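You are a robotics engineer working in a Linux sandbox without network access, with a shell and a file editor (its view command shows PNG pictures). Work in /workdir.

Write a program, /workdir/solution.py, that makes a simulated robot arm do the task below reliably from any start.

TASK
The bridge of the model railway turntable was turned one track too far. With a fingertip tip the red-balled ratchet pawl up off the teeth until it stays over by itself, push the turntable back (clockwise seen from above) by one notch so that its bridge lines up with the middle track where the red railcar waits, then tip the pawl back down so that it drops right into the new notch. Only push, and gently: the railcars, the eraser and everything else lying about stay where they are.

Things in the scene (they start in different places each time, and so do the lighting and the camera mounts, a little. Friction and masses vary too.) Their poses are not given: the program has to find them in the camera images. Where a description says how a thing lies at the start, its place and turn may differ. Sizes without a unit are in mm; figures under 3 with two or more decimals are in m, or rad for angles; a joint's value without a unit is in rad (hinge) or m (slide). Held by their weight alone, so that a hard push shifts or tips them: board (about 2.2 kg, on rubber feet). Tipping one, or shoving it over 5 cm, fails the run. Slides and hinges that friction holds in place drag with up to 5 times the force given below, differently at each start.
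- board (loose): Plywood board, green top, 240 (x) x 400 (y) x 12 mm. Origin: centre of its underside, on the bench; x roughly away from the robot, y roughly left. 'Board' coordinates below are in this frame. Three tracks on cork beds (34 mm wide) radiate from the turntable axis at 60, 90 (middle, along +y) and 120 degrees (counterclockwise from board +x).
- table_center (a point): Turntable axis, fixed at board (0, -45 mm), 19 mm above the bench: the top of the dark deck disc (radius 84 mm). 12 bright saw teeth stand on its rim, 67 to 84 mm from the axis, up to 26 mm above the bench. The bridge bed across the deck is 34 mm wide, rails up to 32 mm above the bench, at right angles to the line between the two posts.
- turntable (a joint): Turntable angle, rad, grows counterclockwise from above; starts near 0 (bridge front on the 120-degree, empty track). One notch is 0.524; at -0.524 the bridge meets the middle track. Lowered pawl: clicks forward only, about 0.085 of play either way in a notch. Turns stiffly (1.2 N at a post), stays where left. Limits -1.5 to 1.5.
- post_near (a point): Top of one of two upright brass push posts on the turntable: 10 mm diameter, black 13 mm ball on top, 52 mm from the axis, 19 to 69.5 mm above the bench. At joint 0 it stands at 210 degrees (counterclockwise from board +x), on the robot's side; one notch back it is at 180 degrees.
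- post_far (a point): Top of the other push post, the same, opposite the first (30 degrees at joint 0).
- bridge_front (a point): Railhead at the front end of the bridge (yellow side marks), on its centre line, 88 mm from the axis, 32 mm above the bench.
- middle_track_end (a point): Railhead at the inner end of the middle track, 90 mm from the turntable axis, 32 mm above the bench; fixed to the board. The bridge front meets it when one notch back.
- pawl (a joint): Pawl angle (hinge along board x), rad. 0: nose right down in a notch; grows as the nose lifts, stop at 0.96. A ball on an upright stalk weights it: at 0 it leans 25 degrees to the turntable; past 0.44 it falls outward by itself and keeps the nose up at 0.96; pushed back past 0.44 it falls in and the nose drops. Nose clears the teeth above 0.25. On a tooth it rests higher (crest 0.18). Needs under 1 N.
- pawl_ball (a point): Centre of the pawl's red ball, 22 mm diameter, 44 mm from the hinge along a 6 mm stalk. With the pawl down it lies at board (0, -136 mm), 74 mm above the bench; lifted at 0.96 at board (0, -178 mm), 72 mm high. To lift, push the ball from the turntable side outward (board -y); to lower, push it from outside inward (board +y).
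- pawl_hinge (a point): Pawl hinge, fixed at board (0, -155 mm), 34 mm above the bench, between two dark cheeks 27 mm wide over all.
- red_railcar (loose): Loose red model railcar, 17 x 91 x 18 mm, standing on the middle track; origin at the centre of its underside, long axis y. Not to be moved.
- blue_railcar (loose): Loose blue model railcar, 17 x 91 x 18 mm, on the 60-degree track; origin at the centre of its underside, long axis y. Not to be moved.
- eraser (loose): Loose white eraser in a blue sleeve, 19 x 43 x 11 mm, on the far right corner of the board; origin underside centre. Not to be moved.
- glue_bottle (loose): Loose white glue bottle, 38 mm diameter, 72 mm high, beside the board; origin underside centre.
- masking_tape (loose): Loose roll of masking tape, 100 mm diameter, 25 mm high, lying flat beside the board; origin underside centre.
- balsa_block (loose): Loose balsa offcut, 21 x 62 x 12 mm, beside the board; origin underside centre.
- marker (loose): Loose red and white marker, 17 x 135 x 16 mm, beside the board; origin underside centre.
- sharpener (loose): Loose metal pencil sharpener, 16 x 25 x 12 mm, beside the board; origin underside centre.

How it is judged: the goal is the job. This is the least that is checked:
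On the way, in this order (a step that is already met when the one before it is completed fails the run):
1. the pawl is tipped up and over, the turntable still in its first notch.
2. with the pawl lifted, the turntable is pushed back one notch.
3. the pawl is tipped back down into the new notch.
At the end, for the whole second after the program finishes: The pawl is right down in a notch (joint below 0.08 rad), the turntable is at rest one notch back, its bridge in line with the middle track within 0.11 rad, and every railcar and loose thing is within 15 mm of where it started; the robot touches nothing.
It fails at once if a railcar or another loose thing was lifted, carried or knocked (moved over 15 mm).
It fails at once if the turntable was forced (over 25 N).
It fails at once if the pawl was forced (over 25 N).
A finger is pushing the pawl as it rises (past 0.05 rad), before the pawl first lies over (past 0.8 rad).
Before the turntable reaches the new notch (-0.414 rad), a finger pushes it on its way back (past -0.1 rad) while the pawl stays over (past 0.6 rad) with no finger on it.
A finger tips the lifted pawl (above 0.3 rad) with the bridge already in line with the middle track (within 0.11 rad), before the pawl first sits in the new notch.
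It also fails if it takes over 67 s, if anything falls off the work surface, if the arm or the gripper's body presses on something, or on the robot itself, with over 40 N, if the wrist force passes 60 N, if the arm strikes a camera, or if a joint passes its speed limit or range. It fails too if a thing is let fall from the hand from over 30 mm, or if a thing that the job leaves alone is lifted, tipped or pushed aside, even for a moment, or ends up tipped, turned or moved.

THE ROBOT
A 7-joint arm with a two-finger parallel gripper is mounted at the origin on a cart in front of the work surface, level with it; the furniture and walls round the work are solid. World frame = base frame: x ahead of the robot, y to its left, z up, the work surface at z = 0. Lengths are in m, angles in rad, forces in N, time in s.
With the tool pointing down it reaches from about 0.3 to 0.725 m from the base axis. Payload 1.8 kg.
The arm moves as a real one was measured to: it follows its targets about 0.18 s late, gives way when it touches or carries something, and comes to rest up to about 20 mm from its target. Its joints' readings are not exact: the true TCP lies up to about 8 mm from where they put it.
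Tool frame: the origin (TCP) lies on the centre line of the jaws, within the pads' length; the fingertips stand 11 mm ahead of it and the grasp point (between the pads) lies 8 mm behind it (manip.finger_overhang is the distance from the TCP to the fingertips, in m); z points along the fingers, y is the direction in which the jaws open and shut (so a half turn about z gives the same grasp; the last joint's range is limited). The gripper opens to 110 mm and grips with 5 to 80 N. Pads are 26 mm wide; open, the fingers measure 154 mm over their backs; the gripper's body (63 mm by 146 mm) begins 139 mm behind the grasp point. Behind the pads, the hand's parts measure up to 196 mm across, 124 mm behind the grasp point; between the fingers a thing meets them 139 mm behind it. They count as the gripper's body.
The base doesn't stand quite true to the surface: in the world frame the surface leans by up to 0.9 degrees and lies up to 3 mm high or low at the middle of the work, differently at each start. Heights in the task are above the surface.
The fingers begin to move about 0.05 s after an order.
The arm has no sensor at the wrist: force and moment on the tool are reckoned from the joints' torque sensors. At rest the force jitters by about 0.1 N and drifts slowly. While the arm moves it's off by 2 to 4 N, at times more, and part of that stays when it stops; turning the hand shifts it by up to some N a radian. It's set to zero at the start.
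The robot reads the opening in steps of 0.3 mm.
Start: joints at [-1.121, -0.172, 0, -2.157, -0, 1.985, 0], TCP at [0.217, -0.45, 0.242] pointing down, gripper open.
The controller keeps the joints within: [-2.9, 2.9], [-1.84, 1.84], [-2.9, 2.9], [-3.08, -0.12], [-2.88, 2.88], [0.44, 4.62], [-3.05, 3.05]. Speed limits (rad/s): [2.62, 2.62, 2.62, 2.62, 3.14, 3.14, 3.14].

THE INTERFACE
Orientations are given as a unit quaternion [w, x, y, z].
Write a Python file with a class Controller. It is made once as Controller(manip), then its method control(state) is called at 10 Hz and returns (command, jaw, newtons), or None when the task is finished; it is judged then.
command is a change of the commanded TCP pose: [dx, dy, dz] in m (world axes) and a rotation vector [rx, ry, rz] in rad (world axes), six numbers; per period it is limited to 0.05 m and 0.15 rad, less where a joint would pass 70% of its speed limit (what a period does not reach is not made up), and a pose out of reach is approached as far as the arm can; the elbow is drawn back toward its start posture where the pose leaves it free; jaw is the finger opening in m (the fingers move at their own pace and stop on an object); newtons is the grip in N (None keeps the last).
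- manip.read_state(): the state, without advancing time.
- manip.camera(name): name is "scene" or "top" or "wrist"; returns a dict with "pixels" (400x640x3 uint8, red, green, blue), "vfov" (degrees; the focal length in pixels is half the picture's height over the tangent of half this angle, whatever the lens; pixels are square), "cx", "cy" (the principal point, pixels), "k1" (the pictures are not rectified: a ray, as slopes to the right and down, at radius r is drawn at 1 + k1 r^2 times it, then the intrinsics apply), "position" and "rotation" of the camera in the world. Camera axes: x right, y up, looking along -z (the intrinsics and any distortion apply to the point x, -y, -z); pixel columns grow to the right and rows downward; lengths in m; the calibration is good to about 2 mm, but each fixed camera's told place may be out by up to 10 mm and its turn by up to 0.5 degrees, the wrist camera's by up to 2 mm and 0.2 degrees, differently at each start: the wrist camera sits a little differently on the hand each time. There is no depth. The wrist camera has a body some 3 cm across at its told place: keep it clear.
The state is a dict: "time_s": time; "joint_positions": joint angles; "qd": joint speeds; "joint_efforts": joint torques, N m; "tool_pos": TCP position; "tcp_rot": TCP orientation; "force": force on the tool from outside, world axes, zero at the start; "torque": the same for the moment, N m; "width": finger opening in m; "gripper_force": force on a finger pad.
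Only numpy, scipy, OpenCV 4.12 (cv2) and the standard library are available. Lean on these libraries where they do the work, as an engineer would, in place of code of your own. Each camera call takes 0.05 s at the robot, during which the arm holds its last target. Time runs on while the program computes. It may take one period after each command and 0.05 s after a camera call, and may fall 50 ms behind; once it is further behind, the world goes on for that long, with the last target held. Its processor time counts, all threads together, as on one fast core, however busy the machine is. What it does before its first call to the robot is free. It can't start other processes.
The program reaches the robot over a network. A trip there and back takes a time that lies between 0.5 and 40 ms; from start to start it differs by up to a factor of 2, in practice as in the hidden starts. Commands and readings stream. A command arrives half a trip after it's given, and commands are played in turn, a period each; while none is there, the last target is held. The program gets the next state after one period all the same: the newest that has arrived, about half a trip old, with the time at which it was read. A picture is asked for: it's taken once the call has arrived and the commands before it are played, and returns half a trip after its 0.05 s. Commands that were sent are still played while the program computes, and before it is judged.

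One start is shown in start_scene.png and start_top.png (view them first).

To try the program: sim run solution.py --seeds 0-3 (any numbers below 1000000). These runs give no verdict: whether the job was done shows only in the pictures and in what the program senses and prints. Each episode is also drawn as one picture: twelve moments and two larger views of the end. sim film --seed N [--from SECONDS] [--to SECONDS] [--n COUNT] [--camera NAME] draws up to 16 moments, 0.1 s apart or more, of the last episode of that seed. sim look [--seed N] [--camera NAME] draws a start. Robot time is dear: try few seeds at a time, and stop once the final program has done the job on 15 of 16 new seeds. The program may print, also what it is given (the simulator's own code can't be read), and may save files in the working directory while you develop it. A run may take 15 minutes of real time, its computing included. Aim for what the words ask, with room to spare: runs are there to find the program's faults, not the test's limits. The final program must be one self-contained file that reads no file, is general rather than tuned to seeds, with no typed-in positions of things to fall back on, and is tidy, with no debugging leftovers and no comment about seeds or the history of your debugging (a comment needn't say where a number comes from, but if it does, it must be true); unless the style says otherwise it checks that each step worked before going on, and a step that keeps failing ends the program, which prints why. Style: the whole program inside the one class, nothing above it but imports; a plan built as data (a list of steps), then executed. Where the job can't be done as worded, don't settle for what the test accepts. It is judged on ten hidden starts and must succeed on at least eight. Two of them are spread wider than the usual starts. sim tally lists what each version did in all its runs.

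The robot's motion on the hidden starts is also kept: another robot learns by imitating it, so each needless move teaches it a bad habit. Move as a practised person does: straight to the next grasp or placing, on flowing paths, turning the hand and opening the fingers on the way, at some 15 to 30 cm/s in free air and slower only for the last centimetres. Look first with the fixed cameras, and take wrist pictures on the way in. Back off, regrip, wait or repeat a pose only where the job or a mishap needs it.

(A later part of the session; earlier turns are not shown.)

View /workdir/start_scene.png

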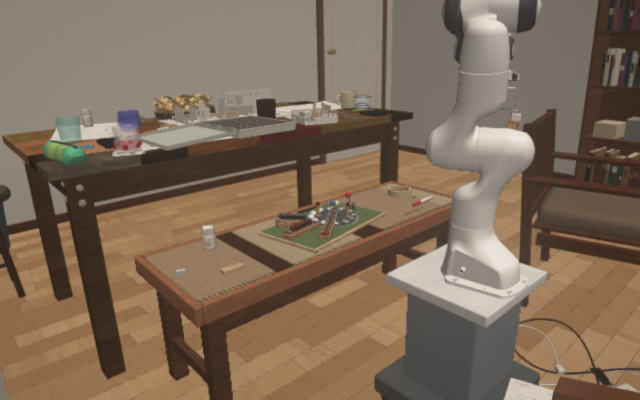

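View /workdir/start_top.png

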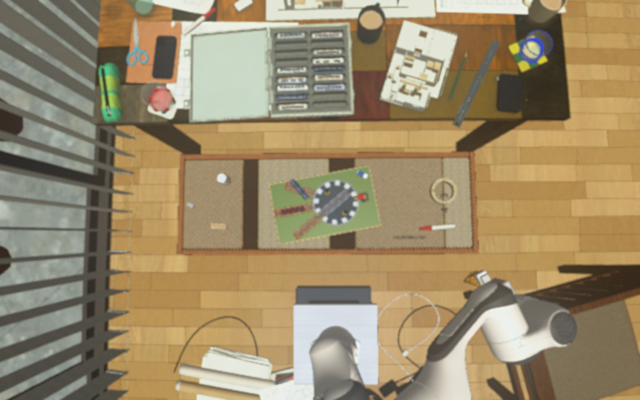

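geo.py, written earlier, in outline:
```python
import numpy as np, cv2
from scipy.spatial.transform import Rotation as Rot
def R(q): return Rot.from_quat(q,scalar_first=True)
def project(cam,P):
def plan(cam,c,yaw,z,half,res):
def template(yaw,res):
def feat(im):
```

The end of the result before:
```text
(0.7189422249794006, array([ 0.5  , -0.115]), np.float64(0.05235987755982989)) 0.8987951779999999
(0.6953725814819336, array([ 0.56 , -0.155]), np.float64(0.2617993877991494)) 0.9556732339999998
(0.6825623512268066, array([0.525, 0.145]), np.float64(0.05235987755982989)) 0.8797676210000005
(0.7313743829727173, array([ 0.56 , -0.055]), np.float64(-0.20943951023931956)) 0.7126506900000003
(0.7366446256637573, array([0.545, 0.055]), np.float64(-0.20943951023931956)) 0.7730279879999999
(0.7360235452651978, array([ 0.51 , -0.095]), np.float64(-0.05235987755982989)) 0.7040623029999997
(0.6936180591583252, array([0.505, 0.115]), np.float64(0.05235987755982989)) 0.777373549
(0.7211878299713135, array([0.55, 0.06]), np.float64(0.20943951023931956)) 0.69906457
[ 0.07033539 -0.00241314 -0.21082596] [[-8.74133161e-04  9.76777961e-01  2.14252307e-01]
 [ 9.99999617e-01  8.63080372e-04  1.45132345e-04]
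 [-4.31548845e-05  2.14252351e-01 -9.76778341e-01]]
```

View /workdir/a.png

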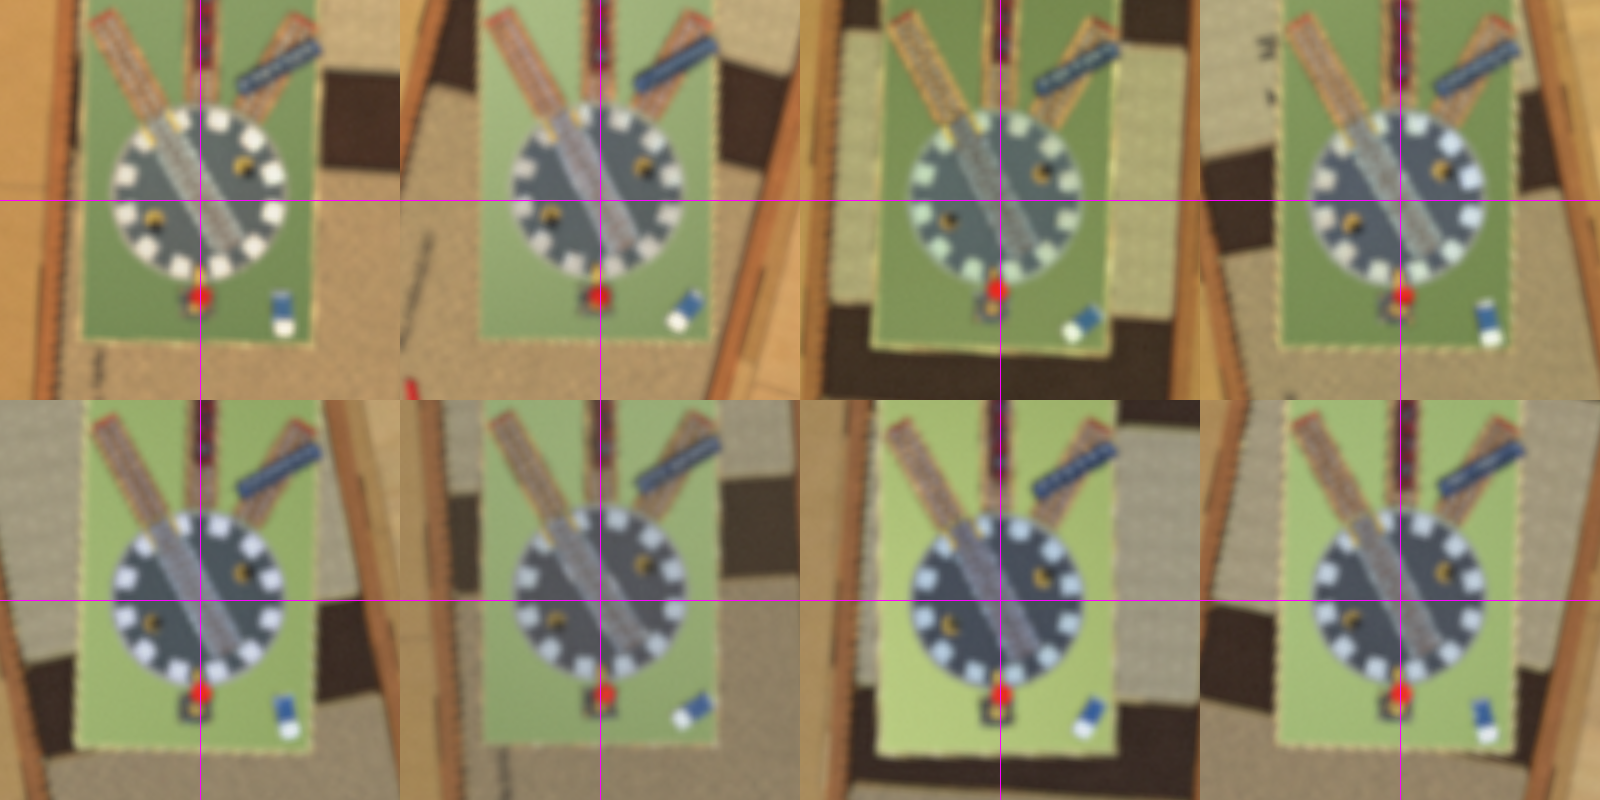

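```bash
cd /workdir; (cat geo.py | sed '/__main__/,$d'; cat <<'E'
import pickle,time
class Controller:
    def __init__(s,m):
        s.m=m; s.g=s.run(); s.log=[]; s.pics=[]
    def control(s,st):
        s.st=st
        c=next(s.g,None)
        s.log.append((st,s.p.copy(),s.r.as_quat()))
        if c is None: pickle.dump((s.log,s.pics,s.b),open('d/h_%d.pkl'%(time.time()*1000),'wb')); return None
        return c,0.0,20
    def go(s,p,yaw,T,wait=8):
        p0=s.p.copy(); r0=s.r; r1=Rot.from_euler('z',yaw)*Rot.from_euler('x',np.pi); dv=(r1*r0.inv()).as_rotvec()
        n=int(T*10); u0=0
        for i in range(1,n+1):
            t=i/n; u=t**3*(10-15*t+6*t*t); d=np.r_[(p-p0),dv]*(u-u0); u0=u
            s.p=s.p+d[:3]; s.r=Rot.from_rotvec(d[3:])*s.r
            yield d
        for i in range(wait): yield np.zeros(6)
        s.pics.append({n:s.m.camera(n) for n in('wrist','scene')}); s.pics[-1]['st']=s.m.read_state()
    def run(s):
        s.p=s.st['tool_pos'].copy(); s.r=R(s.st['tcp_rot'])
        s.b=v,c,yaw=coarse(s.m.camera('top'))
        W=lambda x,y,z: np.r_[c,0]+Rot.from_euler('z',yaw).apply([x,y,z])
        yield from s.go(W(0,-.06,.2),yaw,2.5)
        yield from s.go(W(0,-.06,.14),yaw,1)
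        yield from s.go(W(0,-.06,.11),yaw,1)
        yield from s.go(W(0,-.10,.11),yaw,1.5)
        yield from s.go(W(-.045,-.05,.11),yaw,1)
        yield from s.go(W(-.05,-.0,.11),yaw,2)
        yield from s.go(W(0,-.16,.11),yaw,1.5)
        yield from s.go(W(0,-.12,.11),yaw,1.5)
E
) > probe2.py; sim run probe2.py --seeds 1-2;  python3 -c "
import pickle,glob,cv2,numpy as np
from geo import *
np.set_printoptions(precision=1,suppress=True,linewidth=150)
fs=sorted(glob.glob('d/h_*'))
for k,f in enumerate(fs):
    log,pics,b=pickle.load(open(f,'rb'))
    o=[p['wrist']['pixels'][...,::-1] for p in pics]
    cv2.imwrite('ab'[k]+'.png',np.vstack([np.hstack(o[i:i+2]) for i in range(0,8,2)]))
    if k==0:
      for st,p,q in log: print('%.2f'%st['time_s'],p*1000,(st['tool_pos']-p)*1000,np.degrees((R(st['tcp_rot'])*Rot.from_quat(q).inv()).as_rotvec()),st['force'],round(st['width'],4))
"
```

View /workdir/a.png

```text
seed 1: ran (21.34 s, 0.47 s of it while the program computed)
  peaks (forces smoothed over 0.04 s; joint_speed as a share of its limit): {'wrist_N': 1.19, 'joint_speed': 0.25}
seed 2: ran (21.57 s, 0.55 s of it while the program computed)
  peaks (forces smoothed over 0.04 s; joint_speed as a share of its limit): {'wrist_N': 0.89, 'joint_speed': 0.16}
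seed 1 drawn, picture: /workdir/pics/film_10_1.png
seed 2 drawn, picture: /workdir/pics/film_10_2.png
2 run
0.00 [ 217.4 -449.6  238.1] [-0.2 -0.3  0. ] [ 0.  0. -0.] [0. 0. 0.] 0.1106
0.56 [ 218.6 -447.5  237.9] [-1.4 -2.4  0.2] [ 0.   0.  -0.3] [-0.2  0.3  0.2] 0.1056
0.66 [ 221.6 -442.2  237.5] [-4.4 -7.7  0.5] [ 0.  0. -1.] [-0.1  0.2 -0. ] 0.0717
0.76 [ 226.9 -432.9  236.9] [ -9.7 -17.    1.2] [ 0.   0.  -2.1] [-0.5  0.2 -0.3] 0.0307
0.86 [ 234.9 -418.9  235.9] [-16.7 -30.4   2.1] [ 0.   0.  -3.8] [-1.2  0.2  0.6] 0.0041
0.96 [ 245.7 -400.   234.5] [-24.1 -46.4   2.4] [ 0.1  0.2 -5.6] [-1.5  1.2 -0.4] 0.0006
1.06 [ 259.3 -376.3  232.8] [-31.4 -63.    1.8] [ 0.3  0.4 -7.6] [-0.5 -1.8 -0.1] 0.0006
1.16 [ 275.5 -348.   230.8] [-38.4 -78.6   1.6] [ 0.5  0.7 -9.4] [ 0.1 -0.7 -0.1] 0.0006
1.26 [ 294.  -315.7  228.5] [-44.8 -92.6   2.2] [  0.6   1.1 -11.1] [ 0.8 -0.2 -0.1] 0.0006
1.36 [ 314.3 -280.1  226. ] [ -49.5 -103.8    3.6] [  0.7   1.2 -12.6] [-1.1  0.7  0.7] 0.0006
1.46 [ 336.1 -242.   223.3] [ -53.  -112.     5.3] [  0.8   1.3 -13.8] [-1.1  1.  -0.7] 0.0006
1.56 [ 358.7 -202.4  220.5] [ -55.6 -116.9    7. ] [  0.8   1.4 -14.7] [1.9 1.3 0.6] 0.0006
1.66 [ 381.6 -162.4  217.6] [ -57.6 -118.6    8.3] [  0.8   1.4 -15.2] [ 1.5  1.  -1.6] 0.0006
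1.76 [ 404.3 -122.8  214.8] [ -58.7 -117.7    9.2] [  0.7   1.3 -15.2] [0.9 0.9 0.1] 0.0006
1.86 [426.  -84.7 212.1] [ -59.1 -114.5    9.5] [  0.4   1.2 -14.7] [0.3 2.4 1.1] 0.0006
1.96 [446.4 -49.1 209.6] [ -58.8 -109.3    9.5] [  0.2   1.  -13.7] [ 1.8  3.5 -0. ] 0.0006
2.06 [464.9 -16.8 207.3] [ -58.5 -102.6    9.2] [ -0.2   0.6 -12.5] [ 1.6  2.  -1.5] 0.0006
2.16 [481.   11.4 205.2] [-58.7 -94.2   7.8] [ -0.7   0.3 -11.2] [ 0.4  4.1 -1.6] 0.0006
2.26 [494.6  35.2 203.6] [-56.5 -83.    6.9] [-0.9 -0.  -9.8] [ 2.6  5.5 -1.4] 0.0006
2.36 [505.4  54.1 202.2] [-51.2 -68.7   6.5] [-0.6 -0.3 -8.3] [ 2.   4.5 -0.1] 0.0006
2.46 [513.4  68.1 201.2] [-44.2 -54.4   6. ] [-0.3 -0.3 -6.6] [ 0.5  3.5 -1.4] 0.0006
2.56 [518.8  77.4 200.5] [-36.2 -41.1   4.9] [-0.2 -0.3 -4.9] [2.6 5.8 0.3] 0.0006
2.66 [521.8  82.7 200.2] [-28.  -28.4   3.1] [ 0.  -0.1 -3.2] [ 1.5  3.9 -1. ] 0.0006
2.76 [523.   84.8 200. ] [-20.2 -17.1   1.1] [ 0.2  0.  -1.6] [ 2.5  4.7 -0.3] 0.0006
2.86 [523.1  85.1 200. ] [-13.8  -7.8  -0.8] [ 0.4  0.2 -0.4] [ 2.3  4.7 -0.1] 0.0006
2.96 [523.1  85.1 200. ] [-9.4 -1.8 -2.2] [0.5 0.3 0.3] [0.8 4.9 0.6] 0.0006
3.06 [523.1  85.1 200. ] [-7.   0.6 -2.9] [0.6 0.3 0.7] [2.2 5.7 1.3] 0.0006
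3.16 [523.1  85.1 200. ] [-5.8  0.6 -2.9] [0.6 0.3 0.8] [2.  5.8 0.1] 0.0006
3.26 [523.1  85.1 200. ] [-5.4 -0.1 -2.6] [0.6 0.3 0.7] [ 2.2  5.6 -0.1] 0.0006
3.36 [523.1  85.1 200. ] [-5.2 -0.6 -2.3] [0.6 0.2 0.8] [0.9 5.9 0.2] 0.0006
3.46 [523.1  85.1 200. ] [-5.2 -0.6 -2.1] [0.6 0.2 0.8] [0.8 5.8 0.7] 0.0006
3.56 [523.1  85.1 200. ] [-5.2 -0.5 -2. ] [0.6 0.2 0.8] [ 1.9  6.6 -0.2] 0.0006
3.66 [523.1  85.1 200. ] [-5.2 -0.4 -1.8] [0.6 0.2 0.9] [ 1.8  6.5 -0.6] 0.0006
3.76 [523.1  85.1 199.5] [-5.1 -0.3 -1.1] [0.6 0.2 0.9] [ 1.8  7.  -1.5] 0.0006
4.00 [523.1  85.1 196.5] [-5.1 -0.3  2.1] [0.6 0.1 0.9] [ 1.5  7.3 -1.1] 0.0006
4.10 [523.1  85.1 190.2] [-5.1 -0.3  8.4] [0.6 0.1 0.9] [ 1.4  7.5 -1.6] 0.0006
4.20 [523.1  85.1 181. ] [-5.2 -0.4 17.2] [0.6 0.2 0.9] [ 1.4  6.4 -0.9] 0.0006
4.30 [523.1  85.1 170. ] [-5.3 -0.4 26.4] [0.6 0.3 0.9] [0.6 6.8 0.2] 0.0006
4.40 [523.1  85.1 159. ] [-3.8 -0.1 33.6] [0.6 0.3 0.9] [0.7 5.5 0. ] 0.0006
4.50 [523.1  85.1 149.8] [-2.   0.2 35.4] [0.6 0.2 0.8] [3.1 3.4 1.5] 0.0006
4.60 [523.1  85.1 143.5] [-1.1  0.4 30.7] [0.7 0.2 0.8] [1.2 4.7 2.2] 0.0006
4.70 [523.1  85.1 140.5] [-1.2  0.4 21.6] [0.7 0.4 0.8] [ 1.5  5.3 -0.1] 0.0006
4.80 [523.1  85.1 140. ] [-1.6  0.5 11.3] [0.7 0.5 0.8] [3.6 6.2 0.7] 0.0006
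4.90 [523.1  85.1 140. ] [-2.1  0.6  3.7] [0.7 0.7 0.8] [1.7 5.1 1.1] 0.0006
5.00 [523.1  85.1 140. ] [-2.2  0.6 -0.1] [0.7 0.8 0.8] [ 1.5  3.4 -0. ] 0.0006
5.10 [523.1  85.1 140. ] [-2.2  0.7 -0.8] [0.7 0.8 0.8] [2.3 4.8 1.2] 0.0006
5.20 [523.1  85.1 140. ] [-1.9  0.8 -0.8] [0.7 0.8 0.8] [2.6 5.3 1.9] 0.0006
5.30 [523.1  85.1 140. ] [-1.9  0.8 -0.8] [0.7 0.8 0.9] [2.5 5.5 1.8] 0.0006
5.40 [523.1  85.1 140. ] [-1.9  0.8 -0.8] [0.7 0.8 0.9] [2.5 5.4 2.2] 0.0006
5.50 [523.1  85.1 140. ] [-1.8  0.8 -0.8] [0.7 0.8 0.9] [2.3 5.3 2.1] 0.0006
5.60 [523.1  85.1 140. ] [-1.8  0.7 -0.9] [0.7 0.8 0.9] [2.  5.5 2.1] 0.0006
5.70 [523.1  85.1 139.7] [-1.8  0.7 -0.6] [0.7 0.8 0.8] [2.  5.4 2.2] 0.0006
5.93 [523.1  85.1 138.3] [-1.8  0.7  0.8] [0.7 0.8 0.9] [1.8 5.4 2.2] 0.0006
6.03 [523.1  85.1 135.1] [-1.8  0.6  4. ] [0.7 0.8 0.9] [1.6 5.2 2.4] 0.0006
6.13 [523.1  85.1 130.5] [-1.7  0.6  8.7] [0.7 0.7 0.8] [1.5 5.5 1.9] 0.0006
6.23 [523.1  85.1 125. ] [-1.4  0.6 13.9] [0.7 0.7 0.8] [0.8 5.8 2. ] 0.0006
6.33 [523.1  85.1 119.5] [-1.2  0.5 17.8] [0.7 0.5 0.8] [-0.1  6.2  1.3] 0.0006
6.43 [523.1  85.1 114.9] [-1.3  0.4 18.8] [0.7 0.5 0.8] [1.2 6.6 0.6] 0.0006
6.53 [523.1  85.1 111.7] [-1.6  0.4 16.6] [0.7 0.4 0.8] [3.4 5.4 0.6] 0.0006
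6.63 [523.1  85.1 110.3] [-1.9  0.4 12.2] [0.7 0.5 0.8] [3.9 5.8 1.1] 0.0006
6.73 [523.1  85.1 110. ] [-2.1  0.3  7. ] [0.7 0.6 0.8] [2.  5.1 0.3] 0.0006
6.83 [523.1  85.1 110. ] [-2.1  0.3  3. ] [0.7 0.6 0.8] [2.3 6.9 0.4] 0.0006
6.93 [523.1  85.1 110. ] [-2.1  0.4  1. ] [0.7 0.7 0.8] [3.8 6.3 0.1] 0.0006
7.03 [523.1  85.1 110. ] [-2.   0.3  0.5] [0.6 0.7 0.8] [4.3 6.  0.8] 0.0006
7.13 [523.1  85.1 110. ] [-1.9  0.3  0.5] [0.6 0.7 0.8] [3.7 5.6 1.4] 0.0006
7.23 [523.1  85.1 110. ] [-1.9  0.3  0.5] [0.6 0.7 0.8] [3.7 5.4 1. ] 0.0006
7.33 [523.1  85.1 110. ] [-1.9  0.3  0.5] [0.6 0.7 0.8] [3.4 5.5 1.2] 0.0006
7.43 [523.1  85.1 110. ] [-1.9  0.2  0.4] [0.6 0.7 0.8] [3.2 5.4 1.2] 0.0006
7.53 [523.1  85.1 110. ] [-1.9  0.2  0.4] [0.6 0.7 0.8] [2.8 5.5 1.2] 0.0006
7.63 [523.1  85.  110. ] [-1.9  0.2  0.4] [0.6 0.7 0.8] [3.2 5.5 1.2] 0.0006
7.88 [523.2  84.3 110. ] [-1.9  0.8  0.4] [0.5 0.7 0.8] [3.4 5.4 1.5] 0.0006
7.97 [523.3  82.8 110. ] [-2.   2.3  0.4] [0.5 0.7 0.8] [3.8 5.1 1.8] 0.0006
8.07 [523.4  80.2 110. ] [-2.1  4.7  0.4] [0.5 0.7 0.8] [3.4 5.8 2.2] 0.0006
8.18 [523.6  76.7 110. ] [-2.1  7.5  0.4] [0.5 0.7 0.7] [3.9 5.9 2.4] 0.0006
8.28 [523.8  72.4 110. ] [-2.2 10.4  0.4] [0.5 0.7 0.6] [1.6 5.5 1.3] 0.0006
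8.38 [524.1  67.6 110. ] [-2.  12.9  0.4] [0.5 0.7 0.3] [1.6 4.9 1.7] 0.0006
8.47 [524.3  62.6 110. ] [-1.8 14.6  0.3] [ 0.5  0.7 -0. ] [1.4 6.3 0.7] 0.0006
8.57 [524.6  57.8 110. ] [-1.5 15.3  0.3] [ 0.4  0.7 -0.4] [ 1.7  5.1 -0.5] 0.0006
8.68 [524.8  53.5 110. ] [-1.2 15.2  0.3] [ 0.3  0.7 -0.7] [1.3 4.9 0.3] 0.0006
8.78 [525.  50. 110.] [-0.9 14.2  0.1] [ 0.3  0.7 -0.8] [ 2.2  7.3 -0.5] 0.0006
8.88 [525.1  47.5 110. ] [-0.7 12.3 -0. ] [ 0.3  0.7 -0.9] [1.  5.9 1.3] 0.0006
8.97 [525.2  45.9 110. ] [-0.5  9.8 -0.2] [ 0.3  0.7 -0.9] [ 1.   6.9 -0.8] 0.0006
9.07 [525.2  45.2 110. ] [-0.3  7.2 -0.3] [ 0.2  0.7 -0.9] [ 2.8  4.6 -0.9] 0.0006
9.18 [525.2  45.1 110. ] [-0.2  5.1 -0.4] [ 0.2  0.7 -0.9] [2.7 4.  0.8] 0.0006
9.28 [525.2  45.1 110. ] [-0.1  3.7 -0.4] [ 0.2  0.7 -0.9] [ 1.8  5.9 -0.2] 0.0006
9.38 [525.2  45.1 110. ] [-0.1  3.2 -0.4] [ 0.2  0.7 -0.9] [1.7 6.  0.6] 0.0006
9.47 [525.2  45.1 110. ] [-0.   3.1 -0.4] [ 0.2  0.7 -0.9] [1.8 6.3 0.4] 0.0006
9.57 [525.2  45.1 110. ] [-0.   3.1 -0.4] [ 0.2  0.7 -0.9] [1.8 6.4 0.5] 0.0006
9.68 [525.2  45.1 110. ] [-0.   3.1 -0.4] [ 0.2  0.7 -0.9] [1.9 6.5 0.5] 0.0006
9.78 [525.2  45.1 110. ] [-0.   3.1 -0.4] [ 0.2  0.7 -0.9] [1.3 6.5 0.7] 0.0006
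9.88 [525.2  45.1 110. ] [-0.   3.  -0.4] [ 0.2  0.7 -0.9] [1.1 6.3 0.4] 0.0006
9.97 [525.2  45.1 110. ] [-0.   2.9 -0.4] [ 0.2  0.7 -0.9] [0.9 6.1 0. ] 0.0006
10.07 [524.8  45.5 110. ] [ 0.4  2.3 -0.4] [ 0.2  0.7 -0.9] [1.3 5.9 0.4] 0.0006
10.31 [522.5  47.9 110. ] [ 2.8 -0.2 -0.4] [ 0.2  0.7 -0.9] [1.6 5.7 0.2] 0.0006
10.41 [517.5  52.9 110. ] [ 7.7 -5.2 -0.5] [ 0.2  0.7 -0.9] [1.8 5.5 0.5] 0.0006
10.51 [510.1  60.2 110. ] [ 14.7 -12.6  -0.9] [ 0.2  0.7 -0.9] [2.8 6.5 1.1] 0.0006
10.61 [501.5  68.9 110. ] [ 22.3 -20.6  -2. ] [ 0.2  0.8 -0.8] [ 4.4  4.8 -0.8] 0.0006
10.71 [492.8  77.6 110. ] [ 27.9 -26.2  -3.8] [ 0.2  0.9 -0.4] [ 3.5  3.5 -0.2] 0.0006
10.81 [485.4  85.  110. ] [ 29.6 -27.3  -5.4] [0.2 1.  0.2] [ 4.4  3.9 -0.6] 0.0006
10.91 [480.4  90.  110. ] [ 27.  -23.5  -6. ] [0.1 1.1 0.6] [ 1.9  4.6 -1.4] 0.0006
11.01 [478.1  92.3 110. ] [ 20.8 -16.2  -5.8] [0.1 1.2 0.8] [ 3.9  4.7 -0.3] 0.0006
11.11 [477.7  92.7 110. ] [13.1 -8.4 -4.9] [0.  1.2 0.9] [ 2.2  5.4 -2.3] 0.0006
11.21 [477.7  92.7 110. ] [ 7.  -3.1 -3.9] [-0.   1.1  1. ] [ 1.8  3.7 -0.1] 0.0006
11.31 [477.7  92.7 110. ] [ 3.4 -1.2 -3. ] [-0.1  1.   1. ] [ 2.5  3.6 -0.9] 0.0006
11.41 [477.7  92.7 110. ] [ 2.  -1.3 -2.5] [-0.1  1.   1. ] [3.5 4.5 0.1] 0.0006
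11.51 [477.7  92.7 110. ] [ 1.7 -1.4 -2.4] [-0.1  0.9  1. ] [4.  4.3 0. ] 0.0006
11.61 [477.7  92.7 110. ] [ 1.7 -1.4 -2.6] [-0.1  0.9  1. ] [ 3.9  4.2 -0.2] 0.0006
11.71 [477.7  92.7 110. ] [ 1.7 -1.4 -2.6] [-0.1  0.9  1. ] [ 3.9  3.9 -0.4] 0.0006
11.81 [477.7  92.7 110. ] [ 1.7 -1.4 -2.6] [-0.1  0.9  1. ] [ 3.7  4.  -0.7] 0.0006
11.91 [477.7  92.7 110. ] [ 1.7 -1.4 -2.6] [-0.1  0.9  1. ] [ 3.8  3.8 -0.6] 0.0006
12.01 [477.7  92.8 110. ] [ 1.7 -1.5 -2.6] [-0.1  0.9  1. ] [ 3.9  3.6 -0.5] 0.0006
12.25 [477.6  93.1 110. ] [ 1.8 -2.3 -2.6] [-0.1  0.9  1. ] [ 3.7  3.7 -0.2] 0.0006
12.35 [477.5  94.  110. ] [ 2.  -3.2 -2.6] [-0.1  0.9  1. ] [ 3.6  3.5 -0.1] 0.0006
12.45 [477.2  95.6 110. ] [ 2.2 -4.6 -2.6] [-0.1  0.9  1. ] [3.3 3.6 0.4] 0.0006
12.55 [476.9  97.9 110. ] [ 2.5 -6.5 -2.6] [-0.1  0.9  1. ] [3.3 3.8 1. ] 0.0006
12.65 [476.4 100.8 110. ] [ 2.7 -8.5 -2.6] [-0.1  0.9  1. ] [2.2 5.3 1.7] 0.0006
12.75 [475.9 104.4 110. ] [  3.  -10.6  -2.6] [-0.1  0.9  1. ] [0.9 4.8 1.4] 0.0006
12.85 [475.3 108.5 110. ] [  3.2 -12.4  -2.6] [-0.1  0.9  1. ] [2.7 5.1 0.3] 0.0006
12.95 [474.6 112.9 110. ] [  3.4 -14.   -2.6] [-0.1  0.9  1. ] [ 2.5  4.5 -0.1] 0.0006
13.05 [473.9 117.5 110. ] [  3.4 -15.3  -2.5] [-0.1  0.9  0.9] [2.4 4.2 0.8] 0.0006
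13.15 [473.2 122.2 110. ] [  3.3 -16.1  -2.5] [-0.1  0.9  0.9] [1.8 3.4 0.7] 0.0006
13.25 [472.5 126.6 110. ] [  3.2 -16.5  -2.5] [-0.1  0.9  0.9] [3.3 6.1 0.9] 0.0006
13.35 [471.9 130.7 110. ] [  2.9 -16.3  -2.5] [-0.1  0.8  0.9] [3.2 4.5 1.2] 0.0006
13.45 [471.3 134.3 110. ] [  2.4 -15.5  -2.5] [-0.1  0.8  0.9] [2.9 5.5 1.8] 0.0006
13.55 [470.9 137.2 110. ] [  1.9 -14.1  -2.5] [-0.1  0.8  0.9] [ 3.8  5.9 -0.3] 0.0006
13.65 [470.5 139.5 110. ] [  1.2 -12.3  -2.4] [-0.1  0.8  0.9] [ 2.9  4.6 -1. ] 0.0006
13.75 [470.3 141.1 110. ] [  0.6 -10.3  -2.4] [-0.1  0.8  0.9] [ 2.5  6.1 -1.1] 0.0006
13.85 [470.1 142.  110. ] [ 0.  -8.4 -2.4] [-0.1  0.8  0.9] [ 2.7  6.4 -1.6] 0.0006
13.95 [470.1 142.3 110. ] [-0.5 -6.7 -2.4] [-0.1  0.8  0.9] [ 1.6  5.6 -2. ] 0.0006
14.05 [470.1 142.4 110. ] [-0.8 -5.3 -2.4] [-0.1  0.7  0.9] [ 2.4  5.2 -0.3] 0.0006
14.15 [470.1 142.4 110. ] [-1.1 -4.5 -2.4] [-0.1  0.7  0.9] [ 2.3  5.3 -0.4] 0.0006
14.25 [470.1 142.4 110. ] [-1.2 -4.  -2.4] [-0.1  0.7  0.9] [2.8 5.5 0.1] 0.0006
14.35 [470.1 142.4 110. ] [-1.3 -3.7 -2.4] [-0.1  0.7  0.9] [ 2.1  5.3 -0.1] 0.0006
14.45 [470.1 142.4 110. ] [-1.3 -3.6 -2.4] [-0.1  0.7  1. ] [ 1.5  5.4 -0.6] 0.0006
14.55 [470.1 142.4 110. ] [-1.4 -3.4 -2.4] [-0.1  0.7  1. ] [ 1.7  5.6 -0.8] 0.0006
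14.65 [470.1 142.4 110. ] [-1.4 -3.1 -2.4] [-0.1  0.7  1. ] [ 1.9  5.8 -0.5] 0.0006
14.75 [470.1 142.4 110. ] [-1.5 -2.8 -2.4] [-0.1  0.7  1. ] [ 2.3  5.5 -0.5] 0.0006
14.85 [470.1 142.4 110. ] [-1.6 -2.6 -2.4] [-0.1  0.7  1. ] [ 2.1  6.  -0.3] 0.0006
14.95 [470.2 142.  110. ] [-1.8 -2.1 -2.4] [-0.1  0.7  1. ] [ 1.8  6.1 -0.3] 0.0006
15.18 [471.2 139.4 110. ] [-2.7  0.4 -2.4] [-0.1  0.7  1. ] [ 1.7  5.7 -0.2] 0.0006
15.28 [473.4 133.3 110. ] [-4.9  6.4 -2.4] [-0.1  0.7  1. ] [ 1.5  6.  -0.7] 0.0006
15.38 [477.2 123.2 110. ] [-8.4 15.8 -2.4] [-0.1  0.7  0.9] [ 2.2  5.5 -0.4] 0.0006
15.48 [482.3 109.4 110. ] [-12.9  27.4  -2.3] [-0.1  0.7  0.6] [1.9 5.4 0.4] 0.0006
15.58 [488.6  92.5 110. ] [-17.6  39.5  -2.3] [-0.1  0.7  0. ] [ 0.8  5.6 -1.5] 0.0006
15.68 [495.6  73.6 110. ] [-22.   50.2  -2.2] [-0.   0.7 -0.4] [ 1.2  8.1 -0.7] 0.0006
15.78 [502.9  54.  110. ] [-25.7  57.2  -2.1] [ 0.1  0.6 -0.6] [ 1.2  6.9 -2.2] 0.0006
15.88 [509.9  35.1 110. ] [-28.   59.   -1.4] [ 0.1  0.5 -0.6] [ 1.5  7.  -0. ] 0.0006
15.98 [516.1  18.2 110. ] [-28.   56.1  -0.2] [ 0.2  0.3 -0.7] [ 0.7  5.3 -0.6] 0.0006
16.08 [521.3   4.4 110. ] [-25.9  49.3   0.9] [ 0.3  0.1 -0.7] [2.4 4.4 0.5] 0.0006
16.18 [525.   -5.7 110. ] [-22.4  39.7   1.3] [ 0.3 -0.1 -0.8] [-0.2  5.8  0.5] 0.0006
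16.28 [527.3 -11.8 110. ] [-18.   28.6   1.1] [ 0.2 -0.3 -0.8] [ 2.5  6.2 -0.2] 0.0006
16.38 [528.2 -14.4 110. ] [-13.3  17.3   0.5] [ 0.1 -0.3 -0.8] [ 1.5  3.6 -0.4] 0.0006
16.48 [528.4 -14.8 110. ] [-9.   8.  -0.2] [ 0.  -0.4 -0.8] [ 1.6  4.7 -1.7] 0.0006
16.58 [528.4 -14.8 110. ] [-6.   2.4 -1. ] [-0.  -0.4 -0.8] [1.9 5.3 0.8] 0.0006
16.68 [528.4 -14.8 110. ] [-4.3  0.2 -1.5] [-0.1 -0.4 -0.8] [0.3 5.6 1.6] 0.0006
16.78 [528.4 -14.8 110. ] [-3.6 -0.  -1.7] [-0.1 -0.4 -0.8] [0.4 5.2 1.1] 0.0006
16.88 [528.4 -14.8 110. ] [-3.4 -0.  -1.7] [-0.1 -0.4 -0.8] [0.2 5.4 1.1] 0.0006
16.98 [528.4 -14.8 110. ] [-3.4  0.1 -1.7] [-0.1 -0.4 -0.8] [-0.3  5.1  1.3] 0.0006
17.08 [528.4 -14.8 110. ] [-3.3  0.3 -1.7] [-0.1 -0.4 -0.7] [0.2 5.1 1.3] 0.0006
17.18 [528.4 -14.8 110. ] [-3.3  0.4 -1.7] [-0.1 -0.4 -0.7] [-0.1  5.9  1.5] 0.0006
17.28 [528.4 -14.8 110. ] [-3.3  0.5 -1.7] [-0.1 -0.4 -0.7] [0.1 5.9 1.5] 0.0006
17.38 [528.4 -14.7 110. ] [-3.3  0.3 -1.7] [-0.1 -0.4 -0.7] [0.1 5.9 1.2] 0.0006
17.62 [528.3 -14.  110. ] [-3.3 -0.3 -1.7] [-0.  -0.4 -0.7] [0.  5.9 1.4] 0.0006
17.73 [528.3 -12.5 110. ] [-3.2 -1.8 -1.7] [-0.  -0.4 -0.7] [0.1 6.2 1.3] 0.0006
17.82 [528.1  -9.9 110. ] [-3.1 -4.2 -1.7] [-0.  -0.4 -0.7] [0.3 6.7 1.7] 0.0006
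17.93 [527.9  -6.4 110. ] [-2.9 -7.1 -1.7] [-0.  -0.4 -0.7] [0.5 5.9 1.6] 0.0006
18.02 [527.7  -2.1 110. ] [ -2.6 -10.   -1.7] [-0.  -0.4 -0.5] [-0.   5.6  0.8] 0.0006
18.12 [527.5   2.7 110. ] [ -2.3 -12.4  -1.7] [-0.  -0.4 -0.3] [1.7 3.1 1.2] 0.0006
18.23 [527.2   7.7 110. ] [ -2.  -14.2  -1.8] [ 0.  -0.4  0.1] [0.7 1.6 1.1] 0.0006
18.32 [526.9  12.5 110. ] [ -1.7 -15.2  -1.8] [ 0.  -0.4  0.5] [1.3 2.5 1.1] 0.0006
18.43 [526.7  16.8 110. ] [ -1.5 -15.3  -1.8] [ 0.1 -0.4  0.8] [0.7 4.5 0. ] 0.0006
18.52 [526.5  20.3 110. ] [ -1.4 -14.4  -1.8] [ 0.1 -0.4  0.9] [1.2 4.9 0.3] 0.0006
18.62 [526.4  22.9 110. ] [ -1.3 -12.5  -1.8] [ 0.1 -0.4  1. ] [ 2.1  4.2 -0.7] 0.0006
18.73 [526.3  24.4 110. ] [ -1.3 -10.1  -1.8] [ 0.1 -0.4  1. ] [ 3.   2.8 -0.8] 0.0006
18.82 [526.3  25.1 110. ] [-1.4 -7.6 -1.8] [ 0.1 -0.4  1. ] [ 3.1  4.  -0.2] 0.0006
18.93 [526.3  25.2 110. ] [-1.5 -5.4 -1.8] [ 0.2 -0.4  0.9] [2.3 2.9 0.9] 0.0006
19.02 [526.3  25.2 110. ] [-1.5 -4.1 -1.8] [ 0.2 -0.4  0.9] [2.2 2.2 0.1] 0.0006
19.12 [526.3  25.2 110. ] [-1.5 -3.6 -1.8] [ 0.2 -0.4  0.9] [ 2.4  1.8 -0.1] 0.0006
19.23 [526.3  25.2 110. ] [-1.5 -3.5 -1.8] [ 0.2 -0.4  0.9] [2.4 1.7 0.2] 0.0006
19.32 [526.3  25.2 110. ] [-1.5 -3.5 -1.8] [ 0.2 -0.4  0.9] [2.5 1.8 0.1] 0.0006
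19.43 [526.3  25.2 110. ] [-1.5 -3.5 -1.8] [ 0.2 -0.4  0.9] [2.6 1.8 0.1] 0.0006
19.52 [526.3  25.2 110. ] [-1.5 -3.5 -1.8] [ 0.2 -0.4  0.9] [2.6 1.5 0.1] 0.0006
19.62 [526.3  25.2 110. ] [-1.5 -3.5 -1.8] [ 0.2 -0.4  0.9] [2.5 1.6 0.2] 0.0006
19.73 [526.3  25.2 110. ] [-1.5 -3.5 -1.8] [ 0.2 -0.4  0.9] [ 2.2  1.7 -0. ] 0.0006
19.82 [526.3  25.2 110. ] [-1.5 -3.4 -1.8] [ 0.2 -0.4  0.9] [ 2.1  1.3 -0. ] 0.0006
```

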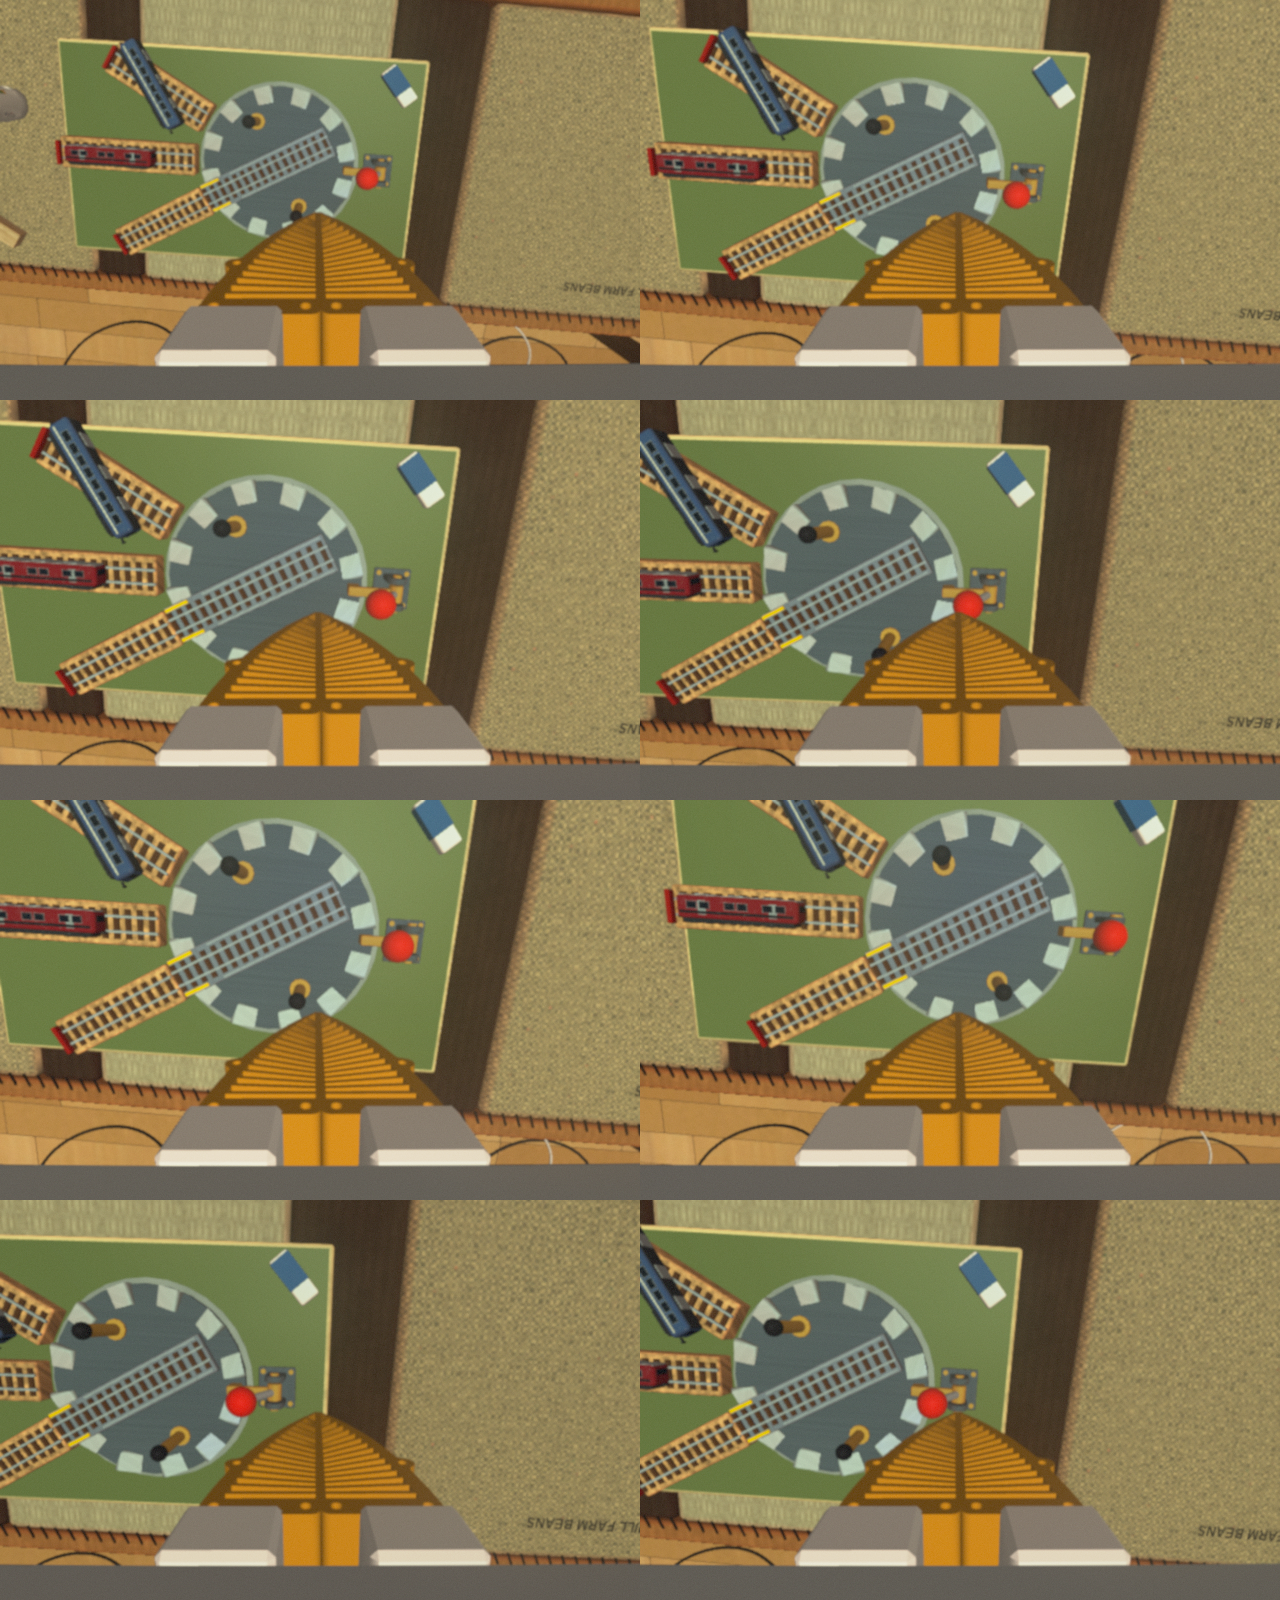

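```bash
cd /workdir; python3 -c "
import pickle,glob,cv2,numpy as np
fs=sorted(glob.glob('d/h_*'))
o=[]
for f in fs:
    log,pics,b=pickle.load(open(f,'rb'))
    o.append(cv2.resize(pics[4]['wrist']['pixels'][0:320,130:480,::-1],None,fx=2.8,fy=2.8,interpolation=cv2.INTER_CUBIC))
cv2.imwrite('a.png',np.hstack(o))
"
```

View /workdir/a.png

View /workdir/pics/film_10_1.png

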